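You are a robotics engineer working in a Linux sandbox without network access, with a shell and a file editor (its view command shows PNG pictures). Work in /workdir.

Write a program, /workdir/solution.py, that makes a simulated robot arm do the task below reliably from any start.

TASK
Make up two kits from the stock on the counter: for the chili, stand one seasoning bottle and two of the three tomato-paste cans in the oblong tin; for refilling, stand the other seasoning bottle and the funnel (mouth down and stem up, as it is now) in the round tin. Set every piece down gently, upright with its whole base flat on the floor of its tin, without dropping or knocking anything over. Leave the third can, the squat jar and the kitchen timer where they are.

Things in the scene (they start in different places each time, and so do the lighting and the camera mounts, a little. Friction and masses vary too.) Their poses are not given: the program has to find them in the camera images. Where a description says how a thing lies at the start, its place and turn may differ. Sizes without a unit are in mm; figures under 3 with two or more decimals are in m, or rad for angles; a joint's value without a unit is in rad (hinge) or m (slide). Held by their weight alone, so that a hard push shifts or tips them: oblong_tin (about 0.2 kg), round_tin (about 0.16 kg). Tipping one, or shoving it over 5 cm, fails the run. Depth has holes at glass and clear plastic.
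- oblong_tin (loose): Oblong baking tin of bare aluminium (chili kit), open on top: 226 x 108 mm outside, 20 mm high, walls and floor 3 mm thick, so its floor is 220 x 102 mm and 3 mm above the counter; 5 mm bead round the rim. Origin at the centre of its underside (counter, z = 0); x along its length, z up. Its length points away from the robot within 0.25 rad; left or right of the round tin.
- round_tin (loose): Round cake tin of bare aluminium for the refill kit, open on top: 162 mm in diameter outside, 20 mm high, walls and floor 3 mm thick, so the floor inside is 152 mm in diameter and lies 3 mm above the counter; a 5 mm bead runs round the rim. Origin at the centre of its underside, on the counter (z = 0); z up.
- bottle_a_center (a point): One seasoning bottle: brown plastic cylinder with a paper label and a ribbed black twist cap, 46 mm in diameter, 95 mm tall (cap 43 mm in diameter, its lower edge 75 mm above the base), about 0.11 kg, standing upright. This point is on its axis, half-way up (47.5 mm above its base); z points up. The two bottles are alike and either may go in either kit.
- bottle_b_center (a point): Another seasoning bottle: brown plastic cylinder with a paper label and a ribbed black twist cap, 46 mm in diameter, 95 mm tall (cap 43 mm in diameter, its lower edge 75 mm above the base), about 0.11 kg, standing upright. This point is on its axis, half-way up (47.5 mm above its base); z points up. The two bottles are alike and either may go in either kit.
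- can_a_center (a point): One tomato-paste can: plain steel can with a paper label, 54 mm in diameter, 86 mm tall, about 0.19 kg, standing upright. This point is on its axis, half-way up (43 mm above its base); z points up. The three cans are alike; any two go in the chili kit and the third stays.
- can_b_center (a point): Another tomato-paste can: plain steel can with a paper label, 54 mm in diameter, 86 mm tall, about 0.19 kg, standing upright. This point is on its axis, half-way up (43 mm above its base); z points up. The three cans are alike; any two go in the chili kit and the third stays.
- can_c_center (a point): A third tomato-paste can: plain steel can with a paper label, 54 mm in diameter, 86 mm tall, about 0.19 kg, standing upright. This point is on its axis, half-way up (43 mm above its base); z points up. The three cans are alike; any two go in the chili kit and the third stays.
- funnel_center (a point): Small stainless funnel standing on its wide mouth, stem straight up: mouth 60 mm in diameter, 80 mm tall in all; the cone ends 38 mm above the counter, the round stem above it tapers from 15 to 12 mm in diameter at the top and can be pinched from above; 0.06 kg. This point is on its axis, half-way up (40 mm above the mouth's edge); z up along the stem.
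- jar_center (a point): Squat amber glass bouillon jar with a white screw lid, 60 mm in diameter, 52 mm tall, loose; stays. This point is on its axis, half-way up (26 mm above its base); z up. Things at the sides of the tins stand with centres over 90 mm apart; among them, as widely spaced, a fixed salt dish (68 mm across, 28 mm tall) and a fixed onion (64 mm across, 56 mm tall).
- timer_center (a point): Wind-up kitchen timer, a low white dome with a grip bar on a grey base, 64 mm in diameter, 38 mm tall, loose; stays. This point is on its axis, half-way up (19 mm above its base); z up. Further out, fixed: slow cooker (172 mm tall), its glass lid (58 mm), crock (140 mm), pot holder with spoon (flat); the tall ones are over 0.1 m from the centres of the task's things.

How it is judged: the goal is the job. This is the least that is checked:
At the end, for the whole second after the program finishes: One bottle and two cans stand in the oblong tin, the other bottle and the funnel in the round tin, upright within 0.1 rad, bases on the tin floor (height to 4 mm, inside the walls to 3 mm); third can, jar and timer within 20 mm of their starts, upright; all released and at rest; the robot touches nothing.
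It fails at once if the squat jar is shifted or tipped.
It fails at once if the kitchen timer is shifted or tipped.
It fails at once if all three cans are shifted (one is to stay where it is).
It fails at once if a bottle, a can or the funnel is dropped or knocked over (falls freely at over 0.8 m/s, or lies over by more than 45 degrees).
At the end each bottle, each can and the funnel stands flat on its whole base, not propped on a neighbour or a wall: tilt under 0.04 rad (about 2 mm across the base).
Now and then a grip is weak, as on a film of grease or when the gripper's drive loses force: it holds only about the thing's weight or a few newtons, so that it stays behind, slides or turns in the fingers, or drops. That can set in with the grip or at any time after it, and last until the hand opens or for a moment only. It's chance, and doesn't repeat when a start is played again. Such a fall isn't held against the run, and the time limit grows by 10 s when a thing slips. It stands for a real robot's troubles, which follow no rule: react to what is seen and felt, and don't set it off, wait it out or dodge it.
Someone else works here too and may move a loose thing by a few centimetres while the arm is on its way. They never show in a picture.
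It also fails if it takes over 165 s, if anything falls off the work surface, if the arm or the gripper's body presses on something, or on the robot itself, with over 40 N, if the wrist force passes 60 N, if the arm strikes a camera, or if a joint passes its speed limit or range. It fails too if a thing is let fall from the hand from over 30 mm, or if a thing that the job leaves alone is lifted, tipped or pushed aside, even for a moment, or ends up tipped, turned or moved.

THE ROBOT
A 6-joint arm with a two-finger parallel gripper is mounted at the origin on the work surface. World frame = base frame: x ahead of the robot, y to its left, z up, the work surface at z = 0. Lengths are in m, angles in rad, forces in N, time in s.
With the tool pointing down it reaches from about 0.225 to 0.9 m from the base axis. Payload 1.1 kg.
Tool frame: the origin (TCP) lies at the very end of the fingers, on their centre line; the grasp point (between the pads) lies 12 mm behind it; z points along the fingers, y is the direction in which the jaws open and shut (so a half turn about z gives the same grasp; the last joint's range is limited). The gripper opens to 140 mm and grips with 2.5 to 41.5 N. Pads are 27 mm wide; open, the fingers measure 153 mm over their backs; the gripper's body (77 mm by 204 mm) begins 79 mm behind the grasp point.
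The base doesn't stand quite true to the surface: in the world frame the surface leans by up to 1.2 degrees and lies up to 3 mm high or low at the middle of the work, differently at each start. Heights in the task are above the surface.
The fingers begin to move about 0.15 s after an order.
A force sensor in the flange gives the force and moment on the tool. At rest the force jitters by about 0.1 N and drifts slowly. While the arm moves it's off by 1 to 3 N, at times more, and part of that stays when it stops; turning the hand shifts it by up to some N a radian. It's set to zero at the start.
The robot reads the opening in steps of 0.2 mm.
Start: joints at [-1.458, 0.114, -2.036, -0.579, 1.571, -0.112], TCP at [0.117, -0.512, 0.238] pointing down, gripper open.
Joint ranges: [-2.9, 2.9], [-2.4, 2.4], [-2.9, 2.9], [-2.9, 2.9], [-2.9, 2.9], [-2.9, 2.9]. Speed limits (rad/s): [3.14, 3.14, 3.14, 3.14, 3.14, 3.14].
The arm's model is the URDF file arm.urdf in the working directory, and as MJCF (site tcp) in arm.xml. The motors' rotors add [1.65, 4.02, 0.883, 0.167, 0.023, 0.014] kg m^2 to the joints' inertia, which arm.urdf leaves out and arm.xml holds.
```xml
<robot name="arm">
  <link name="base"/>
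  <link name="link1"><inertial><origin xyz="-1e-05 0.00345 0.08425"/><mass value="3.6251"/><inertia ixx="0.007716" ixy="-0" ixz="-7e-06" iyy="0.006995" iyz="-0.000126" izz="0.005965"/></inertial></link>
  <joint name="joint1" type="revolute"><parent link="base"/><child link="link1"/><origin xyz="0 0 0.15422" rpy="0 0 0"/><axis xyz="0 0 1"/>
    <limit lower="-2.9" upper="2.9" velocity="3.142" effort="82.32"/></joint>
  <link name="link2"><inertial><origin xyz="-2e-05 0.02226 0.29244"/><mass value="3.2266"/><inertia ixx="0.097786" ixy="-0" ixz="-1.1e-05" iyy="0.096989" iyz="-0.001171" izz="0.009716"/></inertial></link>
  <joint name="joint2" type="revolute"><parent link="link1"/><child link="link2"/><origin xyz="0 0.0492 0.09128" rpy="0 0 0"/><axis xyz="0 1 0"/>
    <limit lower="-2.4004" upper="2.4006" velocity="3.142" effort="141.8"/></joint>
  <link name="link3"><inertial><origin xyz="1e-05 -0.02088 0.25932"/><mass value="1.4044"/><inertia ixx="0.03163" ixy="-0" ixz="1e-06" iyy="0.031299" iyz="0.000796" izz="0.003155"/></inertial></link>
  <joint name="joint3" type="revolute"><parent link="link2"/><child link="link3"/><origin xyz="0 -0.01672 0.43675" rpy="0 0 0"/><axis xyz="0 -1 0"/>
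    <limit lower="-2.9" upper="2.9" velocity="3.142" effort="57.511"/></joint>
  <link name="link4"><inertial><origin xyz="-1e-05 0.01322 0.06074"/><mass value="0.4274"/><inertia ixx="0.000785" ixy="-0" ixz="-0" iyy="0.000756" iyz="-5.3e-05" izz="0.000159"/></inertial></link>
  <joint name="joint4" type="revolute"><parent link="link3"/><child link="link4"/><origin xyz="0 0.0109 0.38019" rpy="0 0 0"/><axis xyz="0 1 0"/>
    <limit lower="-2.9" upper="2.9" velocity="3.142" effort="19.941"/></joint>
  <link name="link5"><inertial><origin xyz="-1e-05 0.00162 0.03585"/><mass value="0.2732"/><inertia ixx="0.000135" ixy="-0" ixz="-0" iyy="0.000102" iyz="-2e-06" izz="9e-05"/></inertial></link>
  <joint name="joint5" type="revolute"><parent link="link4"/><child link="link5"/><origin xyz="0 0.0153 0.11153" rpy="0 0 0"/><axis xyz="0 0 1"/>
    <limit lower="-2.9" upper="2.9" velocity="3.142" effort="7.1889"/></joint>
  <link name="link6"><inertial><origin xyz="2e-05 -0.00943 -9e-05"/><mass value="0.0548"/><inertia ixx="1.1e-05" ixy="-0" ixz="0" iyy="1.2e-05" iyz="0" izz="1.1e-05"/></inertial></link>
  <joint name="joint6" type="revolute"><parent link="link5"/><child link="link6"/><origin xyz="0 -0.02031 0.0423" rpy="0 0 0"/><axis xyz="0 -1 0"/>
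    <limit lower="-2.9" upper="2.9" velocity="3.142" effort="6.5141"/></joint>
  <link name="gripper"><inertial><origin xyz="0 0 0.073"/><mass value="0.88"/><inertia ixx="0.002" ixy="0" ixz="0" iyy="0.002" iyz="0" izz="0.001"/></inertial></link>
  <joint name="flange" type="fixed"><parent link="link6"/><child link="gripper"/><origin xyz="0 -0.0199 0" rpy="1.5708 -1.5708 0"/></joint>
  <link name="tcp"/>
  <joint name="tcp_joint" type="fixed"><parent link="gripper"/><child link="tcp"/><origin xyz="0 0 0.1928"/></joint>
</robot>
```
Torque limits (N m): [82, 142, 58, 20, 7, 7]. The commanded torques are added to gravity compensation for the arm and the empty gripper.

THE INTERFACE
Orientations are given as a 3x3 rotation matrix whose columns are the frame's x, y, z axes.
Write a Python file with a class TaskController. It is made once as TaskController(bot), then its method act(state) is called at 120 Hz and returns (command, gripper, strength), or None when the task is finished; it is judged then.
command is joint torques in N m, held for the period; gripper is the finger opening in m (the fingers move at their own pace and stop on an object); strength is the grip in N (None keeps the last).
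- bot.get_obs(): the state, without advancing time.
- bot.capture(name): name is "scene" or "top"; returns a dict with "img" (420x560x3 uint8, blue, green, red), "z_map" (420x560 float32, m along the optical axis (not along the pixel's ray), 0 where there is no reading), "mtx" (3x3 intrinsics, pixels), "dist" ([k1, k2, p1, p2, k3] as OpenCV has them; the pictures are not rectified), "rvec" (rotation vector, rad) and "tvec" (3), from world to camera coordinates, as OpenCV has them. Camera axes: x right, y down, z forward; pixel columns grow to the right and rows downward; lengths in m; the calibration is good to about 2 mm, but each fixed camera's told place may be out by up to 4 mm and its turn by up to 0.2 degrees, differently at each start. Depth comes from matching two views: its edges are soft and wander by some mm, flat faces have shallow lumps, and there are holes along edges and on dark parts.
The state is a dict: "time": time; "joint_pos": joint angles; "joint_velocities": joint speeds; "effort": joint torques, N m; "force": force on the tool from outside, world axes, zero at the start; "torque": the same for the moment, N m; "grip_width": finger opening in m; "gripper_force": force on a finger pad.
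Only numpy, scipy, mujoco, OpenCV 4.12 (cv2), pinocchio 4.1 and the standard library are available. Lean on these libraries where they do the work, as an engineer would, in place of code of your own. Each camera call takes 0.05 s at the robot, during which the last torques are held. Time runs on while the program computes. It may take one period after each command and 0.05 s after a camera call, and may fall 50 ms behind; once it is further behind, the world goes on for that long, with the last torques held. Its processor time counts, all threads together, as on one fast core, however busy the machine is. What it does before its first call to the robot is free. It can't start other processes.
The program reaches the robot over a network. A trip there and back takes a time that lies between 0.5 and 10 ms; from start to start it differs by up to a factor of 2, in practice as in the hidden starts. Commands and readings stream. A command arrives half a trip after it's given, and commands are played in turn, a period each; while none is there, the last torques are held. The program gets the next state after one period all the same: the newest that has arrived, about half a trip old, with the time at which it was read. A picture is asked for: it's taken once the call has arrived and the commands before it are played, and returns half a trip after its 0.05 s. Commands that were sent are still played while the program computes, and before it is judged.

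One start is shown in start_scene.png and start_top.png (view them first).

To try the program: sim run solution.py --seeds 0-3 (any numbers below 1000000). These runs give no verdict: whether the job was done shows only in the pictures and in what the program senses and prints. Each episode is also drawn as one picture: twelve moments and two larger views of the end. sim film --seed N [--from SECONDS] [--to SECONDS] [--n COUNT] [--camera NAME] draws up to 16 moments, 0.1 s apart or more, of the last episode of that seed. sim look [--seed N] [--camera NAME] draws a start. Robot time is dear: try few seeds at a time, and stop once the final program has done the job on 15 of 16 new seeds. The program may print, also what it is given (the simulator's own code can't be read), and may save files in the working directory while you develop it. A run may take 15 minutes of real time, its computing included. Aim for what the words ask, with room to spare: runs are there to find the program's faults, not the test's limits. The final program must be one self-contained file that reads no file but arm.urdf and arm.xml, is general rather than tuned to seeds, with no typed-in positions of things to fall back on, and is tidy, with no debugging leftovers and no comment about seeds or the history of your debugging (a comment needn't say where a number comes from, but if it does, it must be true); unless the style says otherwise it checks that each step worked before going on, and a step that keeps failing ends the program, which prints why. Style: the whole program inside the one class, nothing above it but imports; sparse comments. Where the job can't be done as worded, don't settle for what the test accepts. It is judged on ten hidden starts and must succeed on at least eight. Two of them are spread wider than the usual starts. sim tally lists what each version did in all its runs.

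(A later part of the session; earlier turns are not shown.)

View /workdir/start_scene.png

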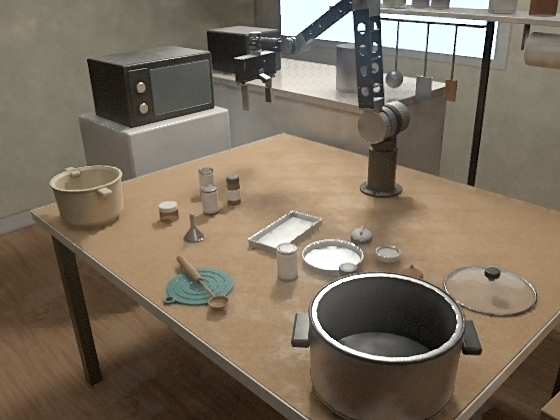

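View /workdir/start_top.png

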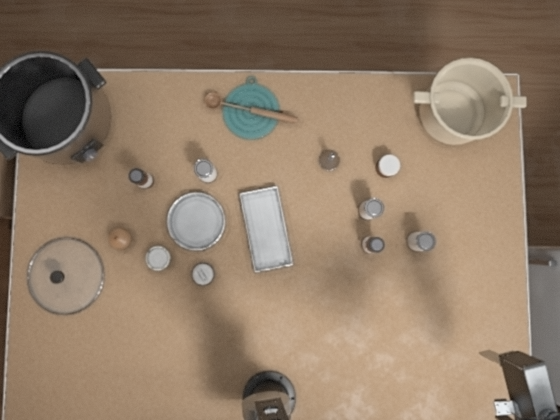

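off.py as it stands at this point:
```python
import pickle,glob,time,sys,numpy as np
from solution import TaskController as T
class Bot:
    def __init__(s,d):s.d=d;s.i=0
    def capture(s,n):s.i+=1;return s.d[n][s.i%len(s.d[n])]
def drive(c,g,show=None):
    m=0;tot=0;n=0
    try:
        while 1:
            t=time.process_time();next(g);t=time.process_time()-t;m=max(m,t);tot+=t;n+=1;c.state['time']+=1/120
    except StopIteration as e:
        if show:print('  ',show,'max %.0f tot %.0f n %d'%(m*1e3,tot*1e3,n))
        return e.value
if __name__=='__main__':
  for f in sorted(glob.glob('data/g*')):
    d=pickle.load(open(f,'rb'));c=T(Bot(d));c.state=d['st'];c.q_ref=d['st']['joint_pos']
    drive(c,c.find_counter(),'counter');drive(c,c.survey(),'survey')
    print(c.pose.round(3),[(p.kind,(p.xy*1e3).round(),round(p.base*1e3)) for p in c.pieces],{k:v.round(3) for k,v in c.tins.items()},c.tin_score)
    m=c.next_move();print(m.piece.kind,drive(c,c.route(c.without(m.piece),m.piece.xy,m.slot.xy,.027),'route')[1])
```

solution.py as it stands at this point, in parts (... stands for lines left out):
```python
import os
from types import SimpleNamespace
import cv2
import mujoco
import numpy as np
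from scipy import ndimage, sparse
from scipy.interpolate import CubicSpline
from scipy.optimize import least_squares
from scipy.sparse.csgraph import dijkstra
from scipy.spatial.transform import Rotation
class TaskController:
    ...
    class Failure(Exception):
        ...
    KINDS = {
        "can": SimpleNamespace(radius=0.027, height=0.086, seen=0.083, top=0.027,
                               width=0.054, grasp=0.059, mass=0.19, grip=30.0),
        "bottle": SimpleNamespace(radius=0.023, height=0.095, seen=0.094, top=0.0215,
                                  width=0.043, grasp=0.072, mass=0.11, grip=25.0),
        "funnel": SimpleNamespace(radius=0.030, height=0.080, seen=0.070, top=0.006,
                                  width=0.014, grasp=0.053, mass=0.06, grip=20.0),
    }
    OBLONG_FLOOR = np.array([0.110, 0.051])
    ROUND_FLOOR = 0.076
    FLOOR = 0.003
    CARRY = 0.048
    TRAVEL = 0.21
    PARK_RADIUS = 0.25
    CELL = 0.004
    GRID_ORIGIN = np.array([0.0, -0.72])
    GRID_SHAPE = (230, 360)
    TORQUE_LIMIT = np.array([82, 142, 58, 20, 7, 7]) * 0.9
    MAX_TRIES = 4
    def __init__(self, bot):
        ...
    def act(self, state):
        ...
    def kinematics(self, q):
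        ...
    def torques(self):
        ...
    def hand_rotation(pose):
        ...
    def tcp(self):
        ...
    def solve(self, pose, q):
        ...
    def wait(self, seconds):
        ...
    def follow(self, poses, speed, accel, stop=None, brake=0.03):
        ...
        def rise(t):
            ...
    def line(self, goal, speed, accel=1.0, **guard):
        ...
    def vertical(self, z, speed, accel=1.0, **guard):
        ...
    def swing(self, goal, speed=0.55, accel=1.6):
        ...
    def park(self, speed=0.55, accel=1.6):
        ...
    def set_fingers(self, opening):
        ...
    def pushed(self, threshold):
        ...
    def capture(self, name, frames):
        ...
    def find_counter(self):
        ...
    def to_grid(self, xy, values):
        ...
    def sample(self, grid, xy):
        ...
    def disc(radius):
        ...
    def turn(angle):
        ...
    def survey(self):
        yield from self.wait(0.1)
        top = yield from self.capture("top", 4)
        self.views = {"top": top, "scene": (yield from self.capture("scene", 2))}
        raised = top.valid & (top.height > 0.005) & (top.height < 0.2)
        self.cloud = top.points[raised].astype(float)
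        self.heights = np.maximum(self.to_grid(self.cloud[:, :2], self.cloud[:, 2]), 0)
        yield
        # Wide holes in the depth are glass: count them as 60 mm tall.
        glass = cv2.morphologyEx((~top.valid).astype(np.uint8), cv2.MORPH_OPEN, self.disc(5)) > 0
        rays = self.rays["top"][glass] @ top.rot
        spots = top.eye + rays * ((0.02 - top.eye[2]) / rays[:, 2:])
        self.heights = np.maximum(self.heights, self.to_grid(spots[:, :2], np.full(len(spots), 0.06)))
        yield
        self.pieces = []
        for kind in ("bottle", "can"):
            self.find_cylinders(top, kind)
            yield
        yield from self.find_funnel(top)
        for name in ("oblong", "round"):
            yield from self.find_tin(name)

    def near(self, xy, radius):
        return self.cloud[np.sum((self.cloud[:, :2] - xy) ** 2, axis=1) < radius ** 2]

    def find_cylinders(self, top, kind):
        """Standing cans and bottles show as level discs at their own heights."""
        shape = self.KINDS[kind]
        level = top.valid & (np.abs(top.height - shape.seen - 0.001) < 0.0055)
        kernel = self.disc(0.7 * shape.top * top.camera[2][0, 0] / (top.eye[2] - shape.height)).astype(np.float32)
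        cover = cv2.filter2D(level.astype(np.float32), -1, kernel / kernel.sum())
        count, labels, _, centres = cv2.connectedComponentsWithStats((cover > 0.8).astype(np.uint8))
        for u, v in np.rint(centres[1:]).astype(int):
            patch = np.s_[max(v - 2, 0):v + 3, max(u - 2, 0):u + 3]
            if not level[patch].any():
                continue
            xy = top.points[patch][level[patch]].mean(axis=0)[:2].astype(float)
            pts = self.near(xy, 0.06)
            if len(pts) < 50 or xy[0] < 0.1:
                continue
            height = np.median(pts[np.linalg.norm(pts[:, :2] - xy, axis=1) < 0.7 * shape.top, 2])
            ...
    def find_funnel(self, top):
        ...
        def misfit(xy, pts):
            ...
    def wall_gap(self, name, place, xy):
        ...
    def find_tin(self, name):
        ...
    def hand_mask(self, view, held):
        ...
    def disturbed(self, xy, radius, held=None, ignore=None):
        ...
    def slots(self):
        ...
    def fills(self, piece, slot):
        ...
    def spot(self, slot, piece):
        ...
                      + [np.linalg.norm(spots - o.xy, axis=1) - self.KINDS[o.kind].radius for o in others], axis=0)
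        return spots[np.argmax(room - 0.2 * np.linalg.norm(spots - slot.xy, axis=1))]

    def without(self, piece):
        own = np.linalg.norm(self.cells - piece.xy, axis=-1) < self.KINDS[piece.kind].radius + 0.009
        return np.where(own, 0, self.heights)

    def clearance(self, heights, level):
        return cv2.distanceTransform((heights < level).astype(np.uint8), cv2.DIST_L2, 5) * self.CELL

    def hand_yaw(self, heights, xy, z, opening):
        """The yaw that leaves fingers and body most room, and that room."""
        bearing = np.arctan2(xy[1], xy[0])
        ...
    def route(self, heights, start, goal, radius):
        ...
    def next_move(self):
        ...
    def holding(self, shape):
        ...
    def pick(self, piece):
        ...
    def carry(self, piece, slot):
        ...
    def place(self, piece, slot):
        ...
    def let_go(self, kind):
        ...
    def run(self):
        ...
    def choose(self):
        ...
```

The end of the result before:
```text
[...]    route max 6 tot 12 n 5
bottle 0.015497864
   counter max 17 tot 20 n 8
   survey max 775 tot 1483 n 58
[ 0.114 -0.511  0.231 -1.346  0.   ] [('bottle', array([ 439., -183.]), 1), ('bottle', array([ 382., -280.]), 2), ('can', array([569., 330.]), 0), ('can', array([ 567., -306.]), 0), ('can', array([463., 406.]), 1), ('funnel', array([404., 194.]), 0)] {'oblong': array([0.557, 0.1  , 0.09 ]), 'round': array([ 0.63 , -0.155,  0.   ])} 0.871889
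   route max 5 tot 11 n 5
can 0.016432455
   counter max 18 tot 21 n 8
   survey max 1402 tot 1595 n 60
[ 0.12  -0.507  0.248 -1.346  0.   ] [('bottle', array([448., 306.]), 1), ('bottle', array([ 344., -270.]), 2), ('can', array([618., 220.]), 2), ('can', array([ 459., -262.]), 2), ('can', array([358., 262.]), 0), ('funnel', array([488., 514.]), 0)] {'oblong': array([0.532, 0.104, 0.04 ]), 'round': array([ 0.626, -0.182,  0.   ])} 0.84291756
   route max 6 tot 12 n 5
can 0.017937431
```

```bash
cd /workdir; cat > prof.py <<'E'
from off import *
import cProfile,pstats,cv2
fs=sorted(glob.glob('data/g*'));ims=[]
for i in(3,4):
    d=pickle.load(open(fs[i],'rb'));c=T(Bot(d));c.state=d['st'];c.q_ref=d['st']['joint_pos']
    drive(c,c.find_counter());p=cProfile.Profile();p.enable();drive(c,c.survey());p.disable()
    m=c.next_move();h=c.without(m.piece);path,_=drive(c,c.route(h,m.piece.xy,m.slot.xy,.023))
    im=cv2.resize(cv2.applyColorMap(np.clip(h/.1*255,0,255).astype(np.uint8),cv2.COLORMAP_TURBO),None,fx=3,fy=3,interpolation=0)
    cv2.polylines(im,[(((path-c.GRID_ORIGIN)/c.CELL+.5)*3)[:,::-1].astype(np.int32)],False,(255,255,255));ims.append(im[::-1,::-1])
pstats.Stats(p).sort_stats('tottime').print_stats(8)
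cv2.imwrite('pics/a.png',np.vstack(ims))
E
OMP_NUM_THREADS=1 python prof.py
```

View /workdir/pics/a.png

```text
         122599 function calls (122578 primitive calls) in 1.813 seconds

   Ordered by: internal time
   List reduced from 237 to 8 due to restriction <8>

   ncalls  tottime  percall  cumtime  percall filename:lineno(function)
     2432    0.828    0.000    0.828    0.000 {method 'reduce' of 'numpy.ufunc' objects}
     2044    0.700    0.000    1.541    0.001 /workdir/solution.py:283(near)
       24    0.123    0.005    0.123    0.005 {filter2D}
    12234    0.022    0.000    0.074    0.000 /workdir/solution.py:318(<genexpr>)
        1    0.017    0.017    0.017    0.017 {undistortPoints}
    10348    0.011    0.000    0.011    0.000 {method 'dot' of 'numpy.ndarray' objects}
        3    0.010    0.003    1.630    0.543 /workdir/solution.py:308(find_funnel)
```

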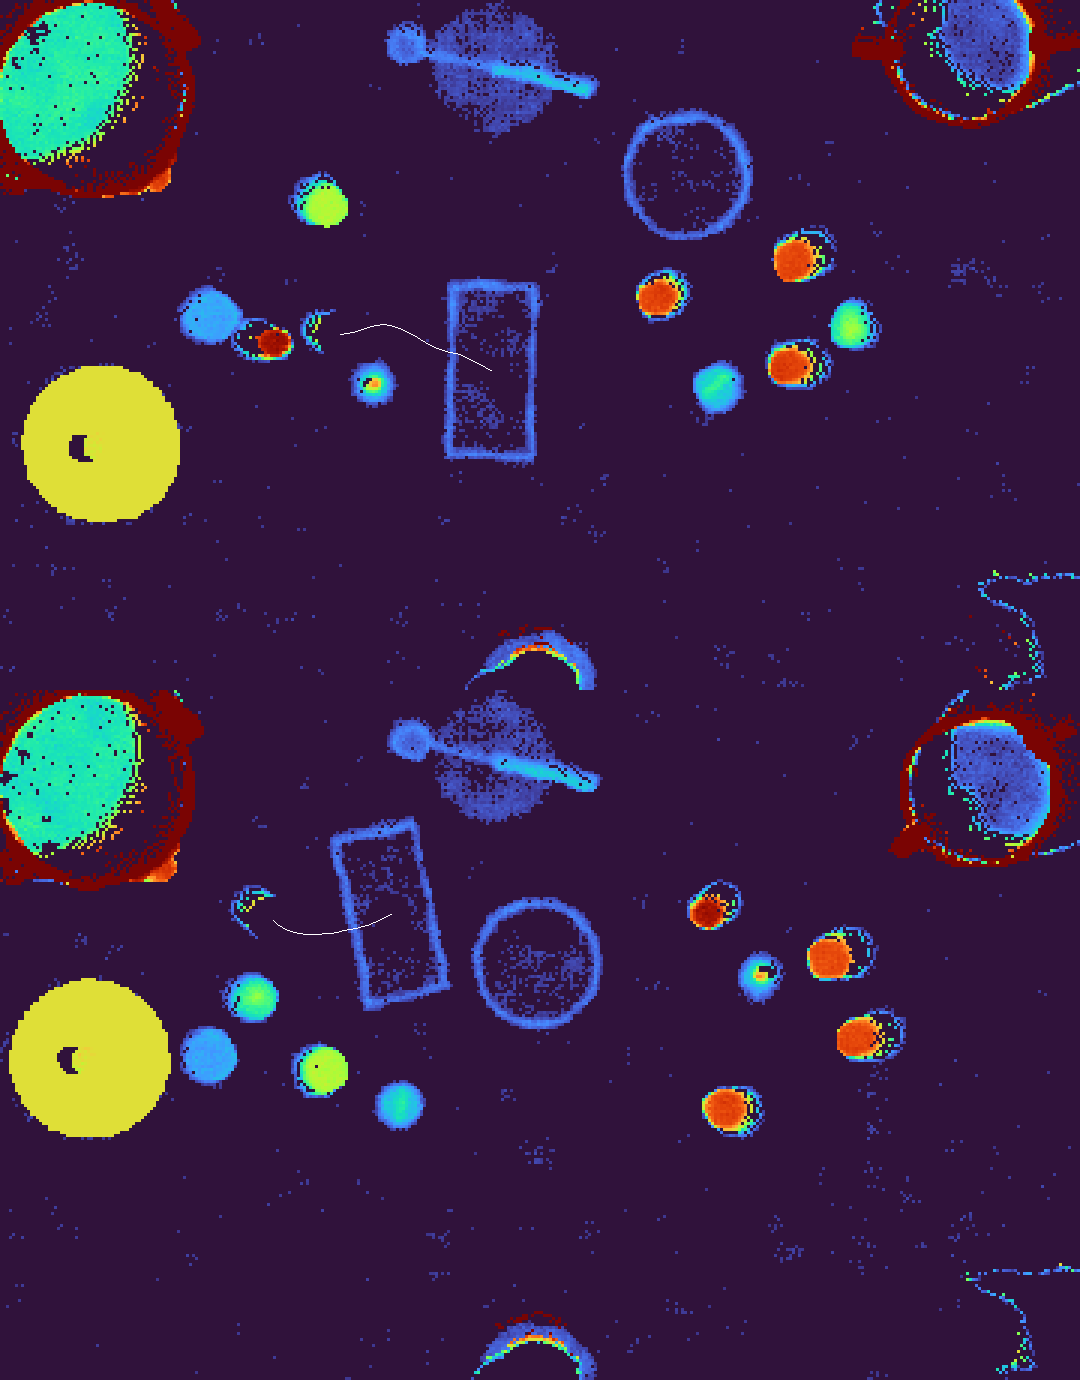

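```bash
cd /workdir; python - <<'E'
s=open('solution.py').read()
a=s.index("        # Wide holes in the depth"); b=s.index("    def near(")
s=s[:a]+'''        self.pieces = []
        for kind in ("bottle", "can"):
            self.find_cylinders(top, kind)
            yield
        yield from self.find_funnel(top)
        for name in ("oblong", "round"):
            yield from self.find_tin(name)
        yield from self.map_clutter(top)

    def map_clutter(self, top):
        """Heights of all but the pieces, whose soft edges trail behind them in the depth."""
        pts = self.cloud
        for piece in self.pieces:
            shape = self.KINDS[piece.kind]
            at_top = top.eye[:2] + (pts[:, :2] - top.eye[:2]) * ((shape.seen - top.eye[2]) / (pts[:, 2:] - top.eye[2]))
            trail = (np.linalg.norm(at_top - piece.xy, axis=1) < shape.top + 0.012) & (pts[:, 2] < shape.height + 0.01)
            pts = pts[~trail & (np.linalg.norm(pts[:, :2] - piece.xy, axis=1) > shape.radius + 0.009)]
            yield
        self.clutter = np.maximum(self.to_grid(pts[:, :2], pts[:, 2]), 0)
        # Wide holes in the depth are glass: count them as 60 mm tall.
        glass = cv2.morphologyEx((~top.valid).astype(np.uint8), cv2.MORPH_OPEN, self.disc(5)) > 0
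        rays = self.rays["top"][glass] @ top.rot
        spots = top.eye + rays * ((0.02 - top.eye[2]) / rays[:, 2:])
        self.clutter = np.maximum(self.clutter, self.to_grid(spots[:, :2], np.full(len(spots), 0.06)))
        yield

'''+s[b:]
s=s.replace('''        return self.cloud[np.sum((self.cloud[:, :2] - xy) ** 2, axis=1) < radius ** 2]''','''        pts = self.cloud[np.abs(self.cloud[:, 1] - xy[1]) < radius]
        return pts[np.linalg.norm(pts[:, :2] - xy, axis=1) < radius]''')
a=s.index("        own = np.linalg.norm(self.cells"); b=s.index("    def clearance")
s=s[:a]+'''        heights = self.clutter.copy()
        for other in self.pieces:
            if other is not piece:
                shape = self.KINDS[other.kind]
                row, column = np.rint((other.xy - self.GRID_ORIGIN) / self.CELL).astype(int)
                cv2.circle(heights, (column, row), round(shape.radius / self.CELL), shape.height, -1)
        return heights

'''+s[b:]
open('solution.py','w').write(s)
E
OMP_NUM_THREADS=1 python off.py | grep -v '^\['
cat > mk.py <<'E'
import sys
s=open('solution.py').read()
s+='''

import pickle, time as _t
_B=TaskController
class TaskController(_B):
    def __init__(s,bot):
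        s.log=[];s.shots=[];s.ev=[]
        class W:
            def capture(_,n):
                c=bot.capture(n);s.shots.append((s.state['time'],n,s.phase,c));return c
        s.phase='start'
        super().__init__(W())
    def say(s,*a):
        print('%6.2f'%s.state['time'],*a)
    def act(s,st):
        try:
            r=super().act(st)
        except Exception:
            import traceback;traceback.print_exc();r=None
        s.log.append(np.r_[st['time'],st['joint_pos'],s.q_ref,st['joint_velocities'],s.v_ref,s.integral,st['force'],st['torque'],st['grip_width'],st['gripper_force'],s.tcp(),s.pose if s.pose is not None else np.zeros(5),r[0] if r else np.zeros(6)])
        if r is None:
            import hashlib
            nm='data/r_%d_%d.pkl'%(_t.time(),os.getpid())
            pickle.dump(dict(log=np.array(s.log),shots=s.shots if KEEP else s.shots[-12:],rot=s.counter_rot,pos=s.counter_pos),open('/workdir/'+nm,'wb'));print(nm)
        return r
    def survey(s,*a,**k):
        s.phase='survey'
        r=yield from super().survey(*a,**k)
        old=getattr(s,'_old',[]);f=lambda p:'%s(%.0f,%.0f,b%.0f)%s'%(p.kind,*(p.xy*1e3),p.base*1e3,' LYING %s'%np.round(p.axis,2) if getattr(p,'axis',None) is not None else '')
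        ot=getattr(s,'_ot',{})
        s.say('SEE',*[f(p) for p in s.pieces if not any(np.linalg.norm(p.xy-o.xy)<.004 for o in old)],*['%s%s'%(k,v.round(3)) for k,v in s.tins.items() if k not in ot or np.abs((v-ot[k])*[1,1,.1]).max()>.002], 'n=%d'%len(s.pieces))
        s._old=list(s.pieces);s._ot=dict(s.tins)
        return r
    def disturbed(s,*a,**k):
        s.phase='check'
        r=yield from super().disturbed(*a,**k)
        if r or VERB:s.say('  check',r,'z %.3f'%s.pose[2],getattr(s,'change',''))
        return r
    def pick(s,p,*a):
        r=yield from super().pick(p,*a)
        s.say('pick',p.kind,(p.xy*1e3).round(),r or '','w %.1f yaw %.2f'%(s.state['grip_width']*1e3,s.pose[3]),'err',((s.tcp()-s.pose[:3])*1e3).round(1));return r
    def place(s,p,*a):
        z=s.pose[2]
        r=yield from super().place(p,*a)
        s.say('place',r or '',(s.tcp()[:2]*1e3).round(),'from %.0f dz %.1f w %.1f'%((z-s.KINDS[p.kind].grasp)*1e3,(s.tcp()[2]-s.KINDS[p.kind].grasp-s.FLOOR)*1e3,s.state['grip_width']*1e3),'yaw %.2f'%s.pose[3]);return r
KEEP=%s
VERB=%s
'''.replace('KEEP=%s','KEEP=True').replace('VERB=%s','VERB=%s'%('-v' in sys.argv))
open('dev.py','w').write(s)
E
python mk.py -v; time sim run dev.py --seeds 0-1
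```

```text
   counter max 21 tot 27 n 8
   survey max 20 tot 231 n 64
   route max 5 tot 13 n 5
can 0.014588987
   counter max 20 tot 25 n 8
   survey max 18 tot 234 n 64
   route max 5 tot 13 n 5
can 0.017187122
   counter max 19 tot 24 n 8
   survey max 20 tot 223 n 66
   route max 6 tot 12 n 5
can 0.016891649
   counter max 43 tot 64 n 8
   survey max 32 tot 365 n 66
   route max 11 tot 22 n 5
bottle 0.01695786
   counter max 42 tot 63 n 8
   survey max 35 tot 373 n 64
   route max 9 tot 20 n 5
bottle 0.018362578
   counter max 39 tot 59 n 8
   survey max 35 tot 382 n 64
   route max 11 tot 23 n 5
bottle 0.015497864
   counter max 26 tot 31 n 8
   survey max 26 tot 306 n 64
   route max 10 tot 21 n 5
can 0.016432455
   counter max 27 tot 33 n 8
   survey max 27 tot 403 n 66
   route max 11 tot 24 n 5
can 0.017937431
seed 0: ran (1.35 s)
  peaks (forces smoothed over 0.04 s; joint_speed as a share of its limit): {'wrist_N': 0.08, 'joint_speed': 0.0}
  printed:
    Traceback (most recent call last):
      File "/workdir/dev.py", line 635, in act
        r=super().act(st)
      File "/workdir/dev.py", line 73, in act
        return self.torques(), self.opening, self.strength
               ~~~~~~~~~~~~^^
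      File "/workdir/dev.py", line 90, in torques
        mujoco.mj_fullM(self.model, mass, self.data.qM)
        ~~~~~~~~~~~~~~~^^^^^^^^^^^^^^^^^^^^^^^^^^^^^^^^
    TypeError: mj_fullM(): incompatible function arguments. The following argument types are supported:
        1. (m: mujoco._structs.MjModel, d: mujoco._structs.MjData, dst: typing.Annotated[numpy.typing.NDArray[numpy.float64], "[m, n]", "flags.writeable", "flags.c_contiguous"]) -> None
    
    Invoked with: <mujoco._structs.MjModel object at 0x7f751131d1f0>, array([[0., 0., 0., 0., 0., 0.],
           [0., 0., 0., 0., 0., 0.],
           [0., 0., 0., 0., 0., 0.],
           [0., 0., 0., 0., 0., 0.],
           [0., 0., 0., 0., 0., 0.],
           [0., 0., 0., 0., 0., 0.]]), array([ 2.22251034e+00,  5.10021310e+00, -8.88120065e-02,  1.46462565e+00,
           -3.54531817e-01, -2.76601398e-02,  2.10859921e-01, -1.31678554e-01,
            9.81410472e-02,  5.95065742e-03,  3.66287095e-02,  1.93471838e-07,
           -6.30405135e-07,  6.97143329e-07,  5.25452039e-02,  1.46120005e-02,
            1.52797949e-07, -4.02986646e-08,  2.00691769e-07,  1.34543651e-07,
           -1.00940808e-03])
    data/r_1799217740_3002.pkl
seed 1: ran (1.35 s)
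  peaks (forces smoothed over 0.04 s; joint_speed as a share of its limit): {'wrist_N': 0.06, 'joint_speed': 0.0}
  printed:
    Traceback (most recent call last):
      File "/workdir/dev.py", line 635, in act
        r=super().act(st)
      File "/workdir/dev.py", line 73, in act
        return self.torques(), self.opening, self.strength
               ~~~~~~~~~~~~^^
      File "/workdir/dev.py", line 90, in torques
        mujoco.mj_fullM(self.model, mass, self.data.qM)
        ~~~~~~~~~~~~~~~^^^^^^^^^^^^^^^^^^^^^^^^^^^^^^^^
    TypeError: mj_fullM(): incompatible function arguments. The following argument types are supported:
        1. (m: mujoco._structs.MjModel, d: mujoco._structs.MjData, dst: typing.Annotated[numpy.typing.NDArray[numpy.float64], "[m, n]", "flags.writeable", "flags.c_contiguous"]) -> None
    
    Invoked with: <mujoco._structs.MjModel object at 0x7f7fd2d37830>, array([[0., 0., 0., 0., 0., 0.],
           [0., 0., 0., 0., 0., 0.],
           [0., 0., 0., 0., 0., 0.],
           [0., 0., 0., 0., 0., 0.],
           [0., 0., 0., 0., 0., 0.],
           [0., 0., 0., 0., 0., 0.]]), array([ 2.22251779e+00,  5.10021747e+00, -8.88115663e-02,  1.46462554e+00,
           -3.54533951e-01, -2.76599378e-02,  2.10859921e-01, -1.31678501e-01,
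            9.81417953e-02,  5.95052180e-03,  3.66287095e-02,  3.77217499e-07,
           -1.19454029e-06,  1.31938971e-06,  5.25454806e-02,  1.46120005e-02,
            1.52797775e-07, -5.22803860e-08,  2.12659507e-07,  1.22586746e-07,
           -1.00940806e-03])
    data/r_1799217740_3001.pkl
2 run

real	0m1.675s
user	0m0.048s
sys	0m0.016s
```

```bash
cd /workdir; sed -i 's/mujoco.mj_fullM(self.model, mass, self.data.qM)/mujoco.mj_fullM(self.model, self.data, mass)/' solution.py; rm data/r_*; python mk.py -v; time sim run dev.py --seeds 0-1
```

```text
seed 0: stopped at 75.90 s: the program stopped with an error, or used up its computing time (75.9 s)
  peaks (forces smoothed over 0.04 s; joint_speed as a share of its limit): {'wrist_N': 3.39, 'joint_speed': 0.46}
  printed:
    Traceback (most recent call last):
      File "/workdir/dev.py", line 642, in act
        pickle.dump(dict(log=np.array(s.log),shots=s.shots if KEEP else s.shots[-12:],rot=s.counter_rot,pos=s.counter_pos),open('/workdir/'+nm,'wb'));print(nm)
        ~~~~~~~~~~~^^^^^^^^^^^^^^^^^^^^^^^^^^^^^^^^^^^^^^^^^^^^^^^^^^^^^^^^^^^^^^^^^^^^^^^^^^^^^^^^^^^^^^^^^^^^^^^^^^^^^^^^^^^^^^^^^^^^^^^^^^^^^^^^^^
    OSError: [Errno 27] File too large
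      1.09 SEE bottle(500,-292,b1) bottle(414,-400,b-1) can(612,283,b0) can(380,-228,b-0) can(284,349,b0) funnel(490,509,b0) oblong[ 0.577 -0.116 -0.134] round[0.509 0.156 0.   ] n=6
      3.48   check False z 0.115 ('scene', 0, None)
      5.23   check False z 0.059 ('scene', 0, None)
      5.78 pick can [ 380. -228.]  w 53.5 yaw -0.54 err [-0.  -0.  -0.1]
      8.74   check False z 0.107 ('scene', 0, None)
     10.97 place  [ 513. -107.] from 48 dz 0.2 w 53.5 yaw -0.21
     14.57 SEE can(512,-105,b3) n=6
     16.92   check False z 0.115 ('scene', 0, None)
     18.41   check False z 0.072 ('scene', 0, None)
     18.98 pick bottle [ 500. -292.]  w 41.9 yaw -0.53 err [ 0.2  0.2 -0. ]
     22.10   check False z 0.120 ('scene', 0, None)
     24.32 place  [ 578. -116.] from 48 dz 0.2 w 41.9 yaw -0.20
     27.92 SEE bottle(579,-120,b3) n=6
     31.31   check False z 0.115 ('scene', 0, None)
     33.18   check False z 0.053 ('scene', 0, None)
     33.84 pick funnel [490. 508.]  w 12.5 yaw -0.20 err [-0.1 -0.1 -0.1]
     38.30   check False z 0.106 ('scene', 0, None)
     40.68 place  [481. 147.] from 53 dz -0.6 w 12.5 yaw -0.70
     44.11 SEE funnel(481,147,b0) n=6
     46.70   check False z 0.115 ('scene', 0, None)
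     48.45   check False z 0.059 ('scene', 0, None)
     49.02 pick can [612. 283.]  w 53.5 yaw -0.57 err [0.2 0.1 0.1]
     53.57   check False z 0.107 ('scene', 0, None)
     55.86 place  [ 645. -126.] from 48 dz -0.2 w 53.5 yaw -0.09
     59.77 SEE can(643,-126,b4) n=6
     62.06   check False z 0.115 ('scene', 0, None)
     63.55   check False z 0.072 ('scene', 0, None)
     64.10 pick bottle [ 414. -400.]  w 41.9 yaw -0.67 err [ 0.1  0.1 -0.1]
     70.22   check False z 0.120 ('scene', 0, None)
     72.41 place  [546. 168.] from 48 dz 0.5 w 41.9 yaw 0.30
     75.89 SEE bottle(547,168,b5) n=6
    Both kits are complete.
seed 1: stopped at 75.37 s: the program stopped with an error, or used up its computing time (75.37 s)
  peaks (forces smoothed over 0.04 s; joint_speed as a share of its limit): {'wrist_N': 4.14, 'joint_speed': 0.48}
  printed:
    Traceback (most recent call last):
      File "/workdir/dev.py", line 642, in act
        pickle.dump(dict(log=np.array(s.log),shots=s.shots if KEEP else s.shots[-12:],rot=s.counter_rot,pos=s.counter_pos),open('/workdir/'+nm,'wb'));print(nm)
        ~~~~~~~~~~~^^^^^^^^^^^^^^^^^^^^^^^^^^^^^^^^^^^^^^^^^^^^^^^^^^^^^^^^^^^^^^^^^^^^^^^^^^^^^^^^^^^^^^^^^^^^^^^^^^^^^^^^^^^^^^^^^^^^^^^^^^^^^^^^^^
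    OSError: [Errno 27] File too large
      1.07 SEE bottle(422,234,b-0) bottle(342,-347,b1) can(585,372,b1) can(459,345,b1) can(409,-171,b1) funnel(574,292,b0) oblong[ 0.614 -0.194  0.153] round[0.43  0.035 0.   ] n=6
      3.59   check False z 0.115 ('scene', 0, None)
      5.33   check False z 0.059 ('scene', 0, None)
      5.88 pick can [ 409. -171.]  w 53.5 yaw -0.40 err [-0.1 -0.3 -0. ]
      8.59   check False z 0.107 ('scene', 0, None)
     10.87 place  [ 549. -204.] from 48 dz -0.1 w 53.5 yaw -0.36
     14.50 SEE can(551,-200,b3) n=6
     17.25   check False z 0.115 ('scene', 0, None)
     18.74   check False z 0.072 ('scene', 0, None)
     19.32 pick bottle [422. 235.]  w 41.9 yaw 0.51 err [-0.   0.1 -0.1]
     22.45   check False z 0.120 ('scene', 0, None)
     24.61 place  [468.  38.] from 48 dz 0.5 w 41.9 yaw 0.08
     28.04 SEE bottle(468,40,b3) n=6
     30.95   check False z 0.115 ('scene', 0, None)
     32.43   check False z 0.072 ('scene', 0, None)
     32.99 pick bottle [ 342. -347.]  w 42.1 yaw -0.79 err [-0.5 -0.4 -0. ]
     37.88   check False z 0.120 ('scene', 0, None)
     40.21 place  [ 617. -196.] from 48 dz -0.8 w 42.1 yaw -0.01
     43.86 SEE bottle(617,-194,b3) n=6
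     46.91   check False z 0.115 ('scene', 0, None)
     48.77   check False z 0.053 ('scene', 0, None)
     49.43 pick funnel [573. 293.]  w 12.7 yaw 1.27 err [-0.1  0.2 -0.1]
     53.64   check False z 0.101 ('scene', 0, None)
     55.77 place  [400.  30.] from 48 dz 0.6 w 12.7 yaw 0.28
     59.13 SEE funnel(397,33,b0) n=6
     61.43   check False z 0.115 ('scene', 0, None)
     63.18   check False z 0.059 ('scene', 0, None)
     63.74 pick can [460. 346.]  w 53.5 yaw 1.34 err [ 0.4 -0.3  0.1]
     69.29   check False z 0.107 ('scene', 0, None)
     71.42 place  [ 682. -182.] from 48 dz 1.5 w 53.5 yaw 0.14
     75.36 SEE can(678,-176,b3) n=6
    Both kits are complete.
seed 0 drawn, picture: /workdir/pics/film_12_0.png
seed 1 drawn, picture: /workdir/pics/film_12_1.png
2 run

real	1m17.474s
user	0m0.022s
sys	0m0.007s
```

View /workdir/pics/film_12_0.png

```bash
cd /workdir; ls -la data/r_*; rm data/r_*; df -h . | tail -1
```

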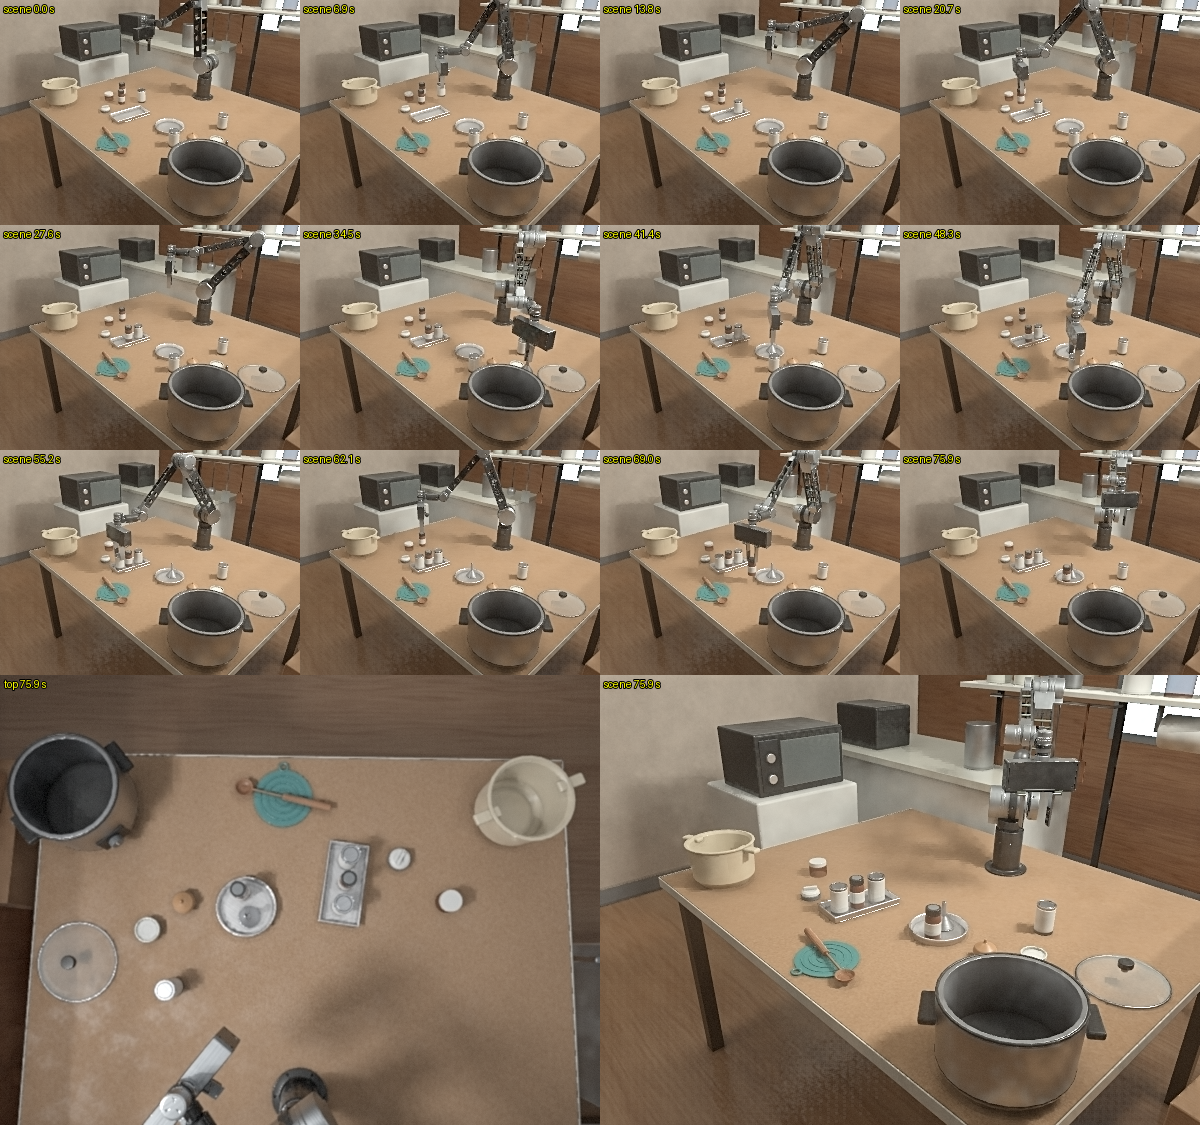

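```text
-rw-r--r-- 1 agent agent 67108864 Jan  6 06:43 data/r_1799217820_3029.pkl
-rw-r--r-- 1 agent agent 67108864 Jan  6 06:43 data/r_1799217822_3030.pkl
/dev/vda        252G  1.9G   80G   3% /
```

```bash
cd /workdir; python - <<'E'
s=open('mk.py').read()
s=s.replace("""pickle.dump(dict(log=np.array(s.log),shots=s.shots if KEEP else s.shots[-12:],rot=s.counter_rot,pos=s.counter_pos),open('/workdir/'+nm,'wb'));print(nm)""",
"""pickle.dump(dict(log=np.array(s.log),rot=s.counter_rot,pos=s.counter_pos),open('/workdir/'+nm,'wb'));print(nm)
            for i in range(0,len(s.shots),30):pickle.dump(s.shots[i:i+30],open('/workdir/'+nm+'.%02d'%(i//30),'wb'))""")
open('mk.py','w').write(s)
E
python mk.py; time sim run dev.py --seeds 2-9
```

```text
seed 2: ran (51.57 s, 0.2 s of it while the program computed)
  peaks (forces smoothed over 0.04 s; joint_speed as a share of its limit): {'wrist_N': 3.19, 'joint_speed': 0.45}; upsets: ['bottle_a was moved 19 mm at 3.8 s']
  printed:
      1.07 SEE bottle(472,264,b1) bottle(460,350,b1) can(568,-340,b0) can(520,-158,b1) can(429,-332,b2) funnel(406,220,b0) oblong[ 0.423  0.063 -0.021] round[ 0.683 -0.197  0.   ] n=6
      4.58   check True z 0.115 ('scene', 127, array([0.47349158, 0.34926128, 0.05777382], dtype=float32))
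      4.58 pick bottle [472. 264.] something has moved w 93.1 yaw 1.01 err [ 0.1  0.  -0. ]
    bottle: something has moved
      7.58 SEE bottle(475,340,b1) n=6
     11.92 pick bottle [472. 264.]  w 41.9 yaw 1.01 err [ 0.  -0.1 -0.1]
     17.41 place  [424.  63.] from 48 dz 0.1 w 41.9 yaw 0.65
     20.72 SEE bottle(426,67,b3) n=6
     25.73 pick can [ 519. -158.]  w 53.5 yaw 0.20 err [ 0.  0. -0.]
     31.21 place  [492.  60.] from 48 dz -0.2 w 53.5 yaw -0.08
     34.70 SEE can(491,61,b5) n=6
     39.93 pick can [ 429. -331.]  w 53.5 yaw -0.86 err [-0.  -0.1 -0.1]
     46.73 place  [359.  64.] from 48 dz 3.3 w 53.5 yaw 0.08
     50.06 SEE n=5
    Stopped: cans, bottles and funnels seen standing: [2, 2, 1]
    data/r_1799217901_12062.pkl
seed 3: ran (74.63 s, 0.15 s of it while the program computed)
  peaks (forces smoothed over 0.04 s; joint_speed as a share of its limit): {'wrist_N': 2.95, 'joint_speed': 0.48}; upsets: ['bottle_a was moved 25 mm at 2.0 s']
  printed:
      1.07 SEE bottle(591,-268,b-0) bottle(440,295,b-1) can(626,145,b0) can(583,226,b-1) can(528,-435,b1) funnel(569,333,b0) oblong[ 0.458  0.063 -0.172] round[ 0.649 -0.103  0.   ] n=6
      6.67 pick can [626. 145.]  w 53.5 yaw -0.57 err [0.2 0.4 0.1]
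     11.62 place  [525.  51.] from 48 dz -0.2 w 53.5 yaw -0.70
     15.26 SEE bottle(577,-245,b0) can(525,47,b4) n=6
     20.21 pick bottle [ 577. -245.]  w 41.9 yaw -0.80 err [-0.  -0.1 -0. ]
     25.31 place  [ 687. -109.] from 48 dz 0.4 w 41.9 yaw -0.56
     29.18 SEE bottle(686,-112,b3) n=6
     34.18 pick bottle [441. 295.]  w 42.1 yaw 0.19 err [-0.   0.1 -0. ]
     39.83 place  [459.  62.] from 48 dz -0.8 w 42.1 yaw -0.27
     43.20 SEE bottle(463,64,b4) n=6
     48.06 pick can [581. 227.]  w 53.5 yaw -0.83 err [0.2 0.2 0.1]
     53.92 place  [396.  71.] from 48 dz -0.4 w 53.5 yaw -0.12
     57.31 SEE can(396,69,b3) n=6
     62.42 pick funnel [568. 333.]  w 12.7 yaw 0.23 err [-0.1  0.  -0.1]
     69.42 place  [619. -96.] from 48 dz -1.4 w 12.7 yaw -0.25
     73.17 SEE funnel(622,-98,b0) n=6
    Both kits are complete.
    data/r_1799217930_12061.pkl
seed 4: ran (61.73 s, 0.28 s of it while the program computed)
  peaks (forces smoothed over 0.04 s; joint_speed as a share of its limit): {'wrist_N': 3.34, 'joint_speed': 0.48}
  printed:
      1.07 SEE bottle(547,245,b1) bottle(388,-214,b-0) can(499,485,b1) can(456,-428,b1) can(473,392,b2) funnel(417,307,b0) oblong[ 0.592 -0.194  0.122] round[ 0.602 -0.003  0.   ] n=6
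      5.52 pick bottle [ 388. -214.]  w 41.9 yaw -0.50 err [ 0.1 -0.2  0.1]
     10.86 place  [ 592. -195.] from 48 dz -0.1 w 41.9 yaw -0.32
     14.45 SEE bottle(593,-194,b4) n=6
     19.18 pick can [ 455. -429.]  w 53.5 yaw -0.76 err [0.4 0.2 0. ]
     26.52 place  [ 527. -202.] from 48 dz -0.3 w 53.5 yaw 0.13
     30.14 SEE can(530,-199,b5) n=6
     35.06 pick bottle [548. 244.]  w 41.9 yaw 0.92 err [ 0.   0.1 -0. ]
     40.85 place  [641.  -5.] from 48 dz 0.1 w 41.9 yaw 0.49
     44.65 SEE bottle(639,-3,b4) n=6
     50.09 pick funnel [417. 308.]  w 13.1 yaw 1.14 err [-0.2  0.3 -0.1]
     56.46 place  [572.  -4.] from 48 dz -0.1 w 13.1 yaw 0.09
     60.14 SEE funnel(570,-3,b0) n=5
    Stopped: cans, bottles and funnels seen standing: [2, 2, 1]
    data/r_1799217921_12063.pkl
seed 5: ran (89.52 s, 0.23 s of it while the program computed)
  peaks (forces smoothed over 0.04 s; joint_speed as a share of its limit): {'wrist_N': 3.61, 'joint_speed': 0.46}
  printed:
      1.06 SEE bottle(620,-225,b0) bottle(611,354,b1) can(560,-387,b-1) can(453,-422,b0) can(360,-248,b1) funnel(537,-295,b0) oblong[0.619 0.197 0.201] round[0.553 0.001 0.   ] n=6
      6.89 pick bottle [611. 354.]  w 41.9 yaw 0.52 err [ 0.  -0.  -0.1]
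     11.95 place  [620. 197.] from 48 dz -0.1 w 41.9 yaw 0.31
     15.62 SEE bottle(621,200,b3) n=6
     20.62 pick bottle [ 619. -225.]  w 41.9 yaw -0.05 err [ 0.1  0.  -0. ]
     26.14 place  [592.   2.] from 48 dz -0.0 w 41.9 yaw 0.30
     29.82 SEE bottle(596,3,b1) n=6
     35.37 pick funnel [ 537. -295.]  w 12.7 yaw -0.80 err [-0.1 -0.1 -0.1]
     41.48 place  [526.   2.] from 48 dz -0.1 w 12.7 yaw 0.10
     45.19 SEE funnel(526,3,b0) n=6
     50.18 pick can [ 360. -248.]  w 53.5 yaw -0.50 err [-0.2 -0.3  0.1]
     57.42 place  [556. 183.] from 48 dz -0.2 w 53.5 yaw 0.22
     61.08 SEE can(556,180,b3) n=6
     66.55 pick can [ 560. -387.]  w 53.5 yaw -0.50 err [-0.1 -0.2 -0. ]
    can: it slipped on lifting
     71.06 SEE can(558,-391,b0) n=6
     75.90 pick can [ 558. -391.]  w 53.5 yaw -0.41 err [ 0.3  0.3 -0. ]
     84.00 place  [686. 209.] from 48 dz -0.2 w 53.5 yaw 0.10
     87.98 SEE can(685,206,b3) n=6
    Both kits are complete.
    data/r_1799217959_12067.pkl
seed 6: ran (88.01 s, 0.1 s of it while the program computed)
  peaks (forces smoothed over 0.04 s; joint_speed as a share of its limit): {'wrist_N': 3.39, 'joint_speed': 0.46}
  printed:
      1.07 SEE bottle(440,-183,b1) bottle(382,-279,b3) can(568,330,b1) can(567,-307,b-0) can(463,407,b1) funnel(405,194,b0) oblong[0.557 0.101 0.095] round[ 0.631 -0.154  0.   ] n=6
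      7.07 pick can [568. 330.]  w 53.5 yaw 0.53 err [ 0.   0.1 -0. ]
    can: it slipped on lifting
     11.55 SEE n=6
     16.39 pick can [568. 330.]  w 53.5 yaw 0.53 err [ 0.1 -0.1 -0. ]
     22.10 place  [625. 107.] from 48 dz -0.7 w 53.5 yaw 0.17
     25.84 SEE can(626,107,b4) n=6
     30.52 pick bottle [ 440. -183.]  w 41.9 yaw 0.11 err [-0.1 -0.2 -0. ]
     36.52 place  [559. 102.] from 48 dz 0.1 w 41.9 yaw 0.08
     40.06 SEE bottle(558,100,b2) n=6
     44.87 pick bottle [ 382. -280.]  w 41.9 yaw -0.73 err [-0.1 -0.1 -0. ]
     51.13 place  [ 668. -164.] from 48 dz -0.9 w 41.9 yaw -0.34
     54.90 SEE bottle(666,-162,b3) n=6
     60.35 pick can [464. 406.]  w 53.5 yaw 0.62 err [-0.2  0.5  0. ]
     67.82 place  [492.  95.] from 50 dz -0.7 w 53.5 yaw 0.09
     71.36 SEE can(491,96,b4) n=6
     75.99 pick funnel [405. 193.]  w 12.9 yaw 0.35 err [-0.  -0.1 -0.1]
     82.92 place  [ 602. -147.] from 48 dz -1.5 w 12.9 yaw -0.44
     86.60 SEE funnel(601,-149,b0) n=6
    Both kits are complete.
    data/r_1799218035_23288.pkl
seed 7: ran (86.92 s, 0.1 s of it while the program computed)
  peaks (forces smoothed over 0.04 s; joint_speed as a share of its limit): {'wrist_N': 3.35, 'joint_speed': 0.47}
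  printed:
      1.07 SEE bottle(447,307,b2) bottle(344,-269,b2) can(619,220,b2) can(459,-262,b2) can(357,261,b-0) funnel(488,515,b0) oblong[0.532 0.104 0.039] round[ 0.626 -0.182  0.   ] n=6
      6.86 pick can [619. 220.]  w 53.5 yaw 0.34 err [0.  0.2 0. ]
     11.67 place  [600. 107.] from 48 dz -0.1 w 53.5 yaw 0.18
     15.46 SEE can(602,104,b3) n=6
     19.80 pick can [358. 262.]  w 53.5 yaw 0.63 err [-0.1  0.2 -0. ]
     25.12 place  [466. 102.] from 48 dz -0.5 w 53.5 yaw 0.21
     28.53 SEE can(466,100,b3) n=6
     32.85 pick bottle [448. 306.]  w 41.9 yaw 0.60 err [-0.1  0.1 -0. ]
     38.57 place  [534. 105.] from 48 dz -0.5 w 41.9 yaw -0.01
     42.06 SEE bottle(533,102,b2) n=6
     46.83 pick bottle [ 344. -269.]  w 41.9 yaw -0.86 err [ 0.   0.  -0.1]
     53.30 place  [ 663. -193.] from 48 dz -1.0 w 41.9 yaw -0.48
     57.08 SEE bottle(660,-194,b4) n=6
     63.04 pick funnel [488. 515.]  w 12.9 yaw 0.61 err [-0. -0. -0.]
    funnel: it slipped on lifting
     67.43 SEE n=6
     72.56 pick funnel [489. 514.]  w 12.7 yaw 0.61 err [-0.2  0.1 -0.1]
     81.83 place  [ 598. -170.] from 48 dz -1.1 w 12.7 yaw -0.38
     85.51 SEE funnel(596,-171,b0) n=6
    Both kits are complete.
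    data/r_1799218063_26485.pkl
seed 8: ran (30.82 s, 0.1 s of it while the program computed)
  peaks (forces smoothed over 0.04 s; joint_speed as a share of its limit): {'wrist_N': 3.13, 'joint_speed': 0.46}
  printed:
      1.07 SEE bottle(541,-275,b2) bottle(378,272,b1) can(500,379,b2) can(510,-443,b-0) can(387,-311,b1) funnel(370,399,b0) oblong[ 0.539  0.193 -0.002] round[ 0.536 -0.001  0.   ] n=6
      6.57 pick bottle [378. 272.]  w 42.1 yaw 0.62 err [-0.3  0.5 -0.1]
     11.80 place  [540. 193.] from 48 dz -0.1 w 42.1 yaw 0.34
     15.27 SEE bottle(536,192,b4) n=6
     19.99 pick can [499. 379.]  w 53.5 yaw 0.65 err [-0.1  0.4 -0. ]
     25.63 place  [605. 193.] from 48 dz -0.1 w 53.5 yaw 0.01
     29.42 SEE n=5
    Stopped: cans, bottles and funnels seen standing: [2, 2, 1]
    data/r_1799217986_27475.pkl
seed 9: ran (15.67 s)
  peaks (forces smoothed over 0.04 s; joint_speed as a share of its limit): {'wrist_N': 2.95, 'joint_speed': 0.42}
  printed:
      1.07 SEE bottle(632,-205,b2) bottle(473,426,b1) can(576,407,b2) can(448,-319,b0) can(302,-330,b1) funnel(543,-288,b0) oblong[0.469 0.205 0.136] round[ 0.535 -0.088  0.   ] n=6
      5.94 pick bottle [ 632. -205.]  w 41.9 yaw -0.21 err [ 0.2 -0.5  0.2]
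     10.79 place  [573. -94.] from 48 dz 0.3 w 41.9 yaw -0.06
     14.36 SEE n=5
    Stopped: cans, bottles and funnels seen standing: [3, 1, 1]
    data/r_1799217993_31260.pkl
seed 2 drawn, picture: /workdir/pics/film_20_2.png
seed 3 drawn, picture: /workdir/pics/film_20_3.png
seed 4 drawn, picture: /workdir/pics/film_20_4.png
seed 5 drawn, picture: /workdir/pics/film_20_5.png
seed 6 drawn, picture: /workdir/pics/film_20_6.png
seed 7 drawn, picture: /workdir/pics/film_20_7.png
seed 8 drawn, picture: /workdir/pics/film_20_8.png
seed 9 drawn, picture: /workdir/pics/film_20_9.png
8 run

real	3m48.464s
user	0m0.032s
sys	0m0.000s
```

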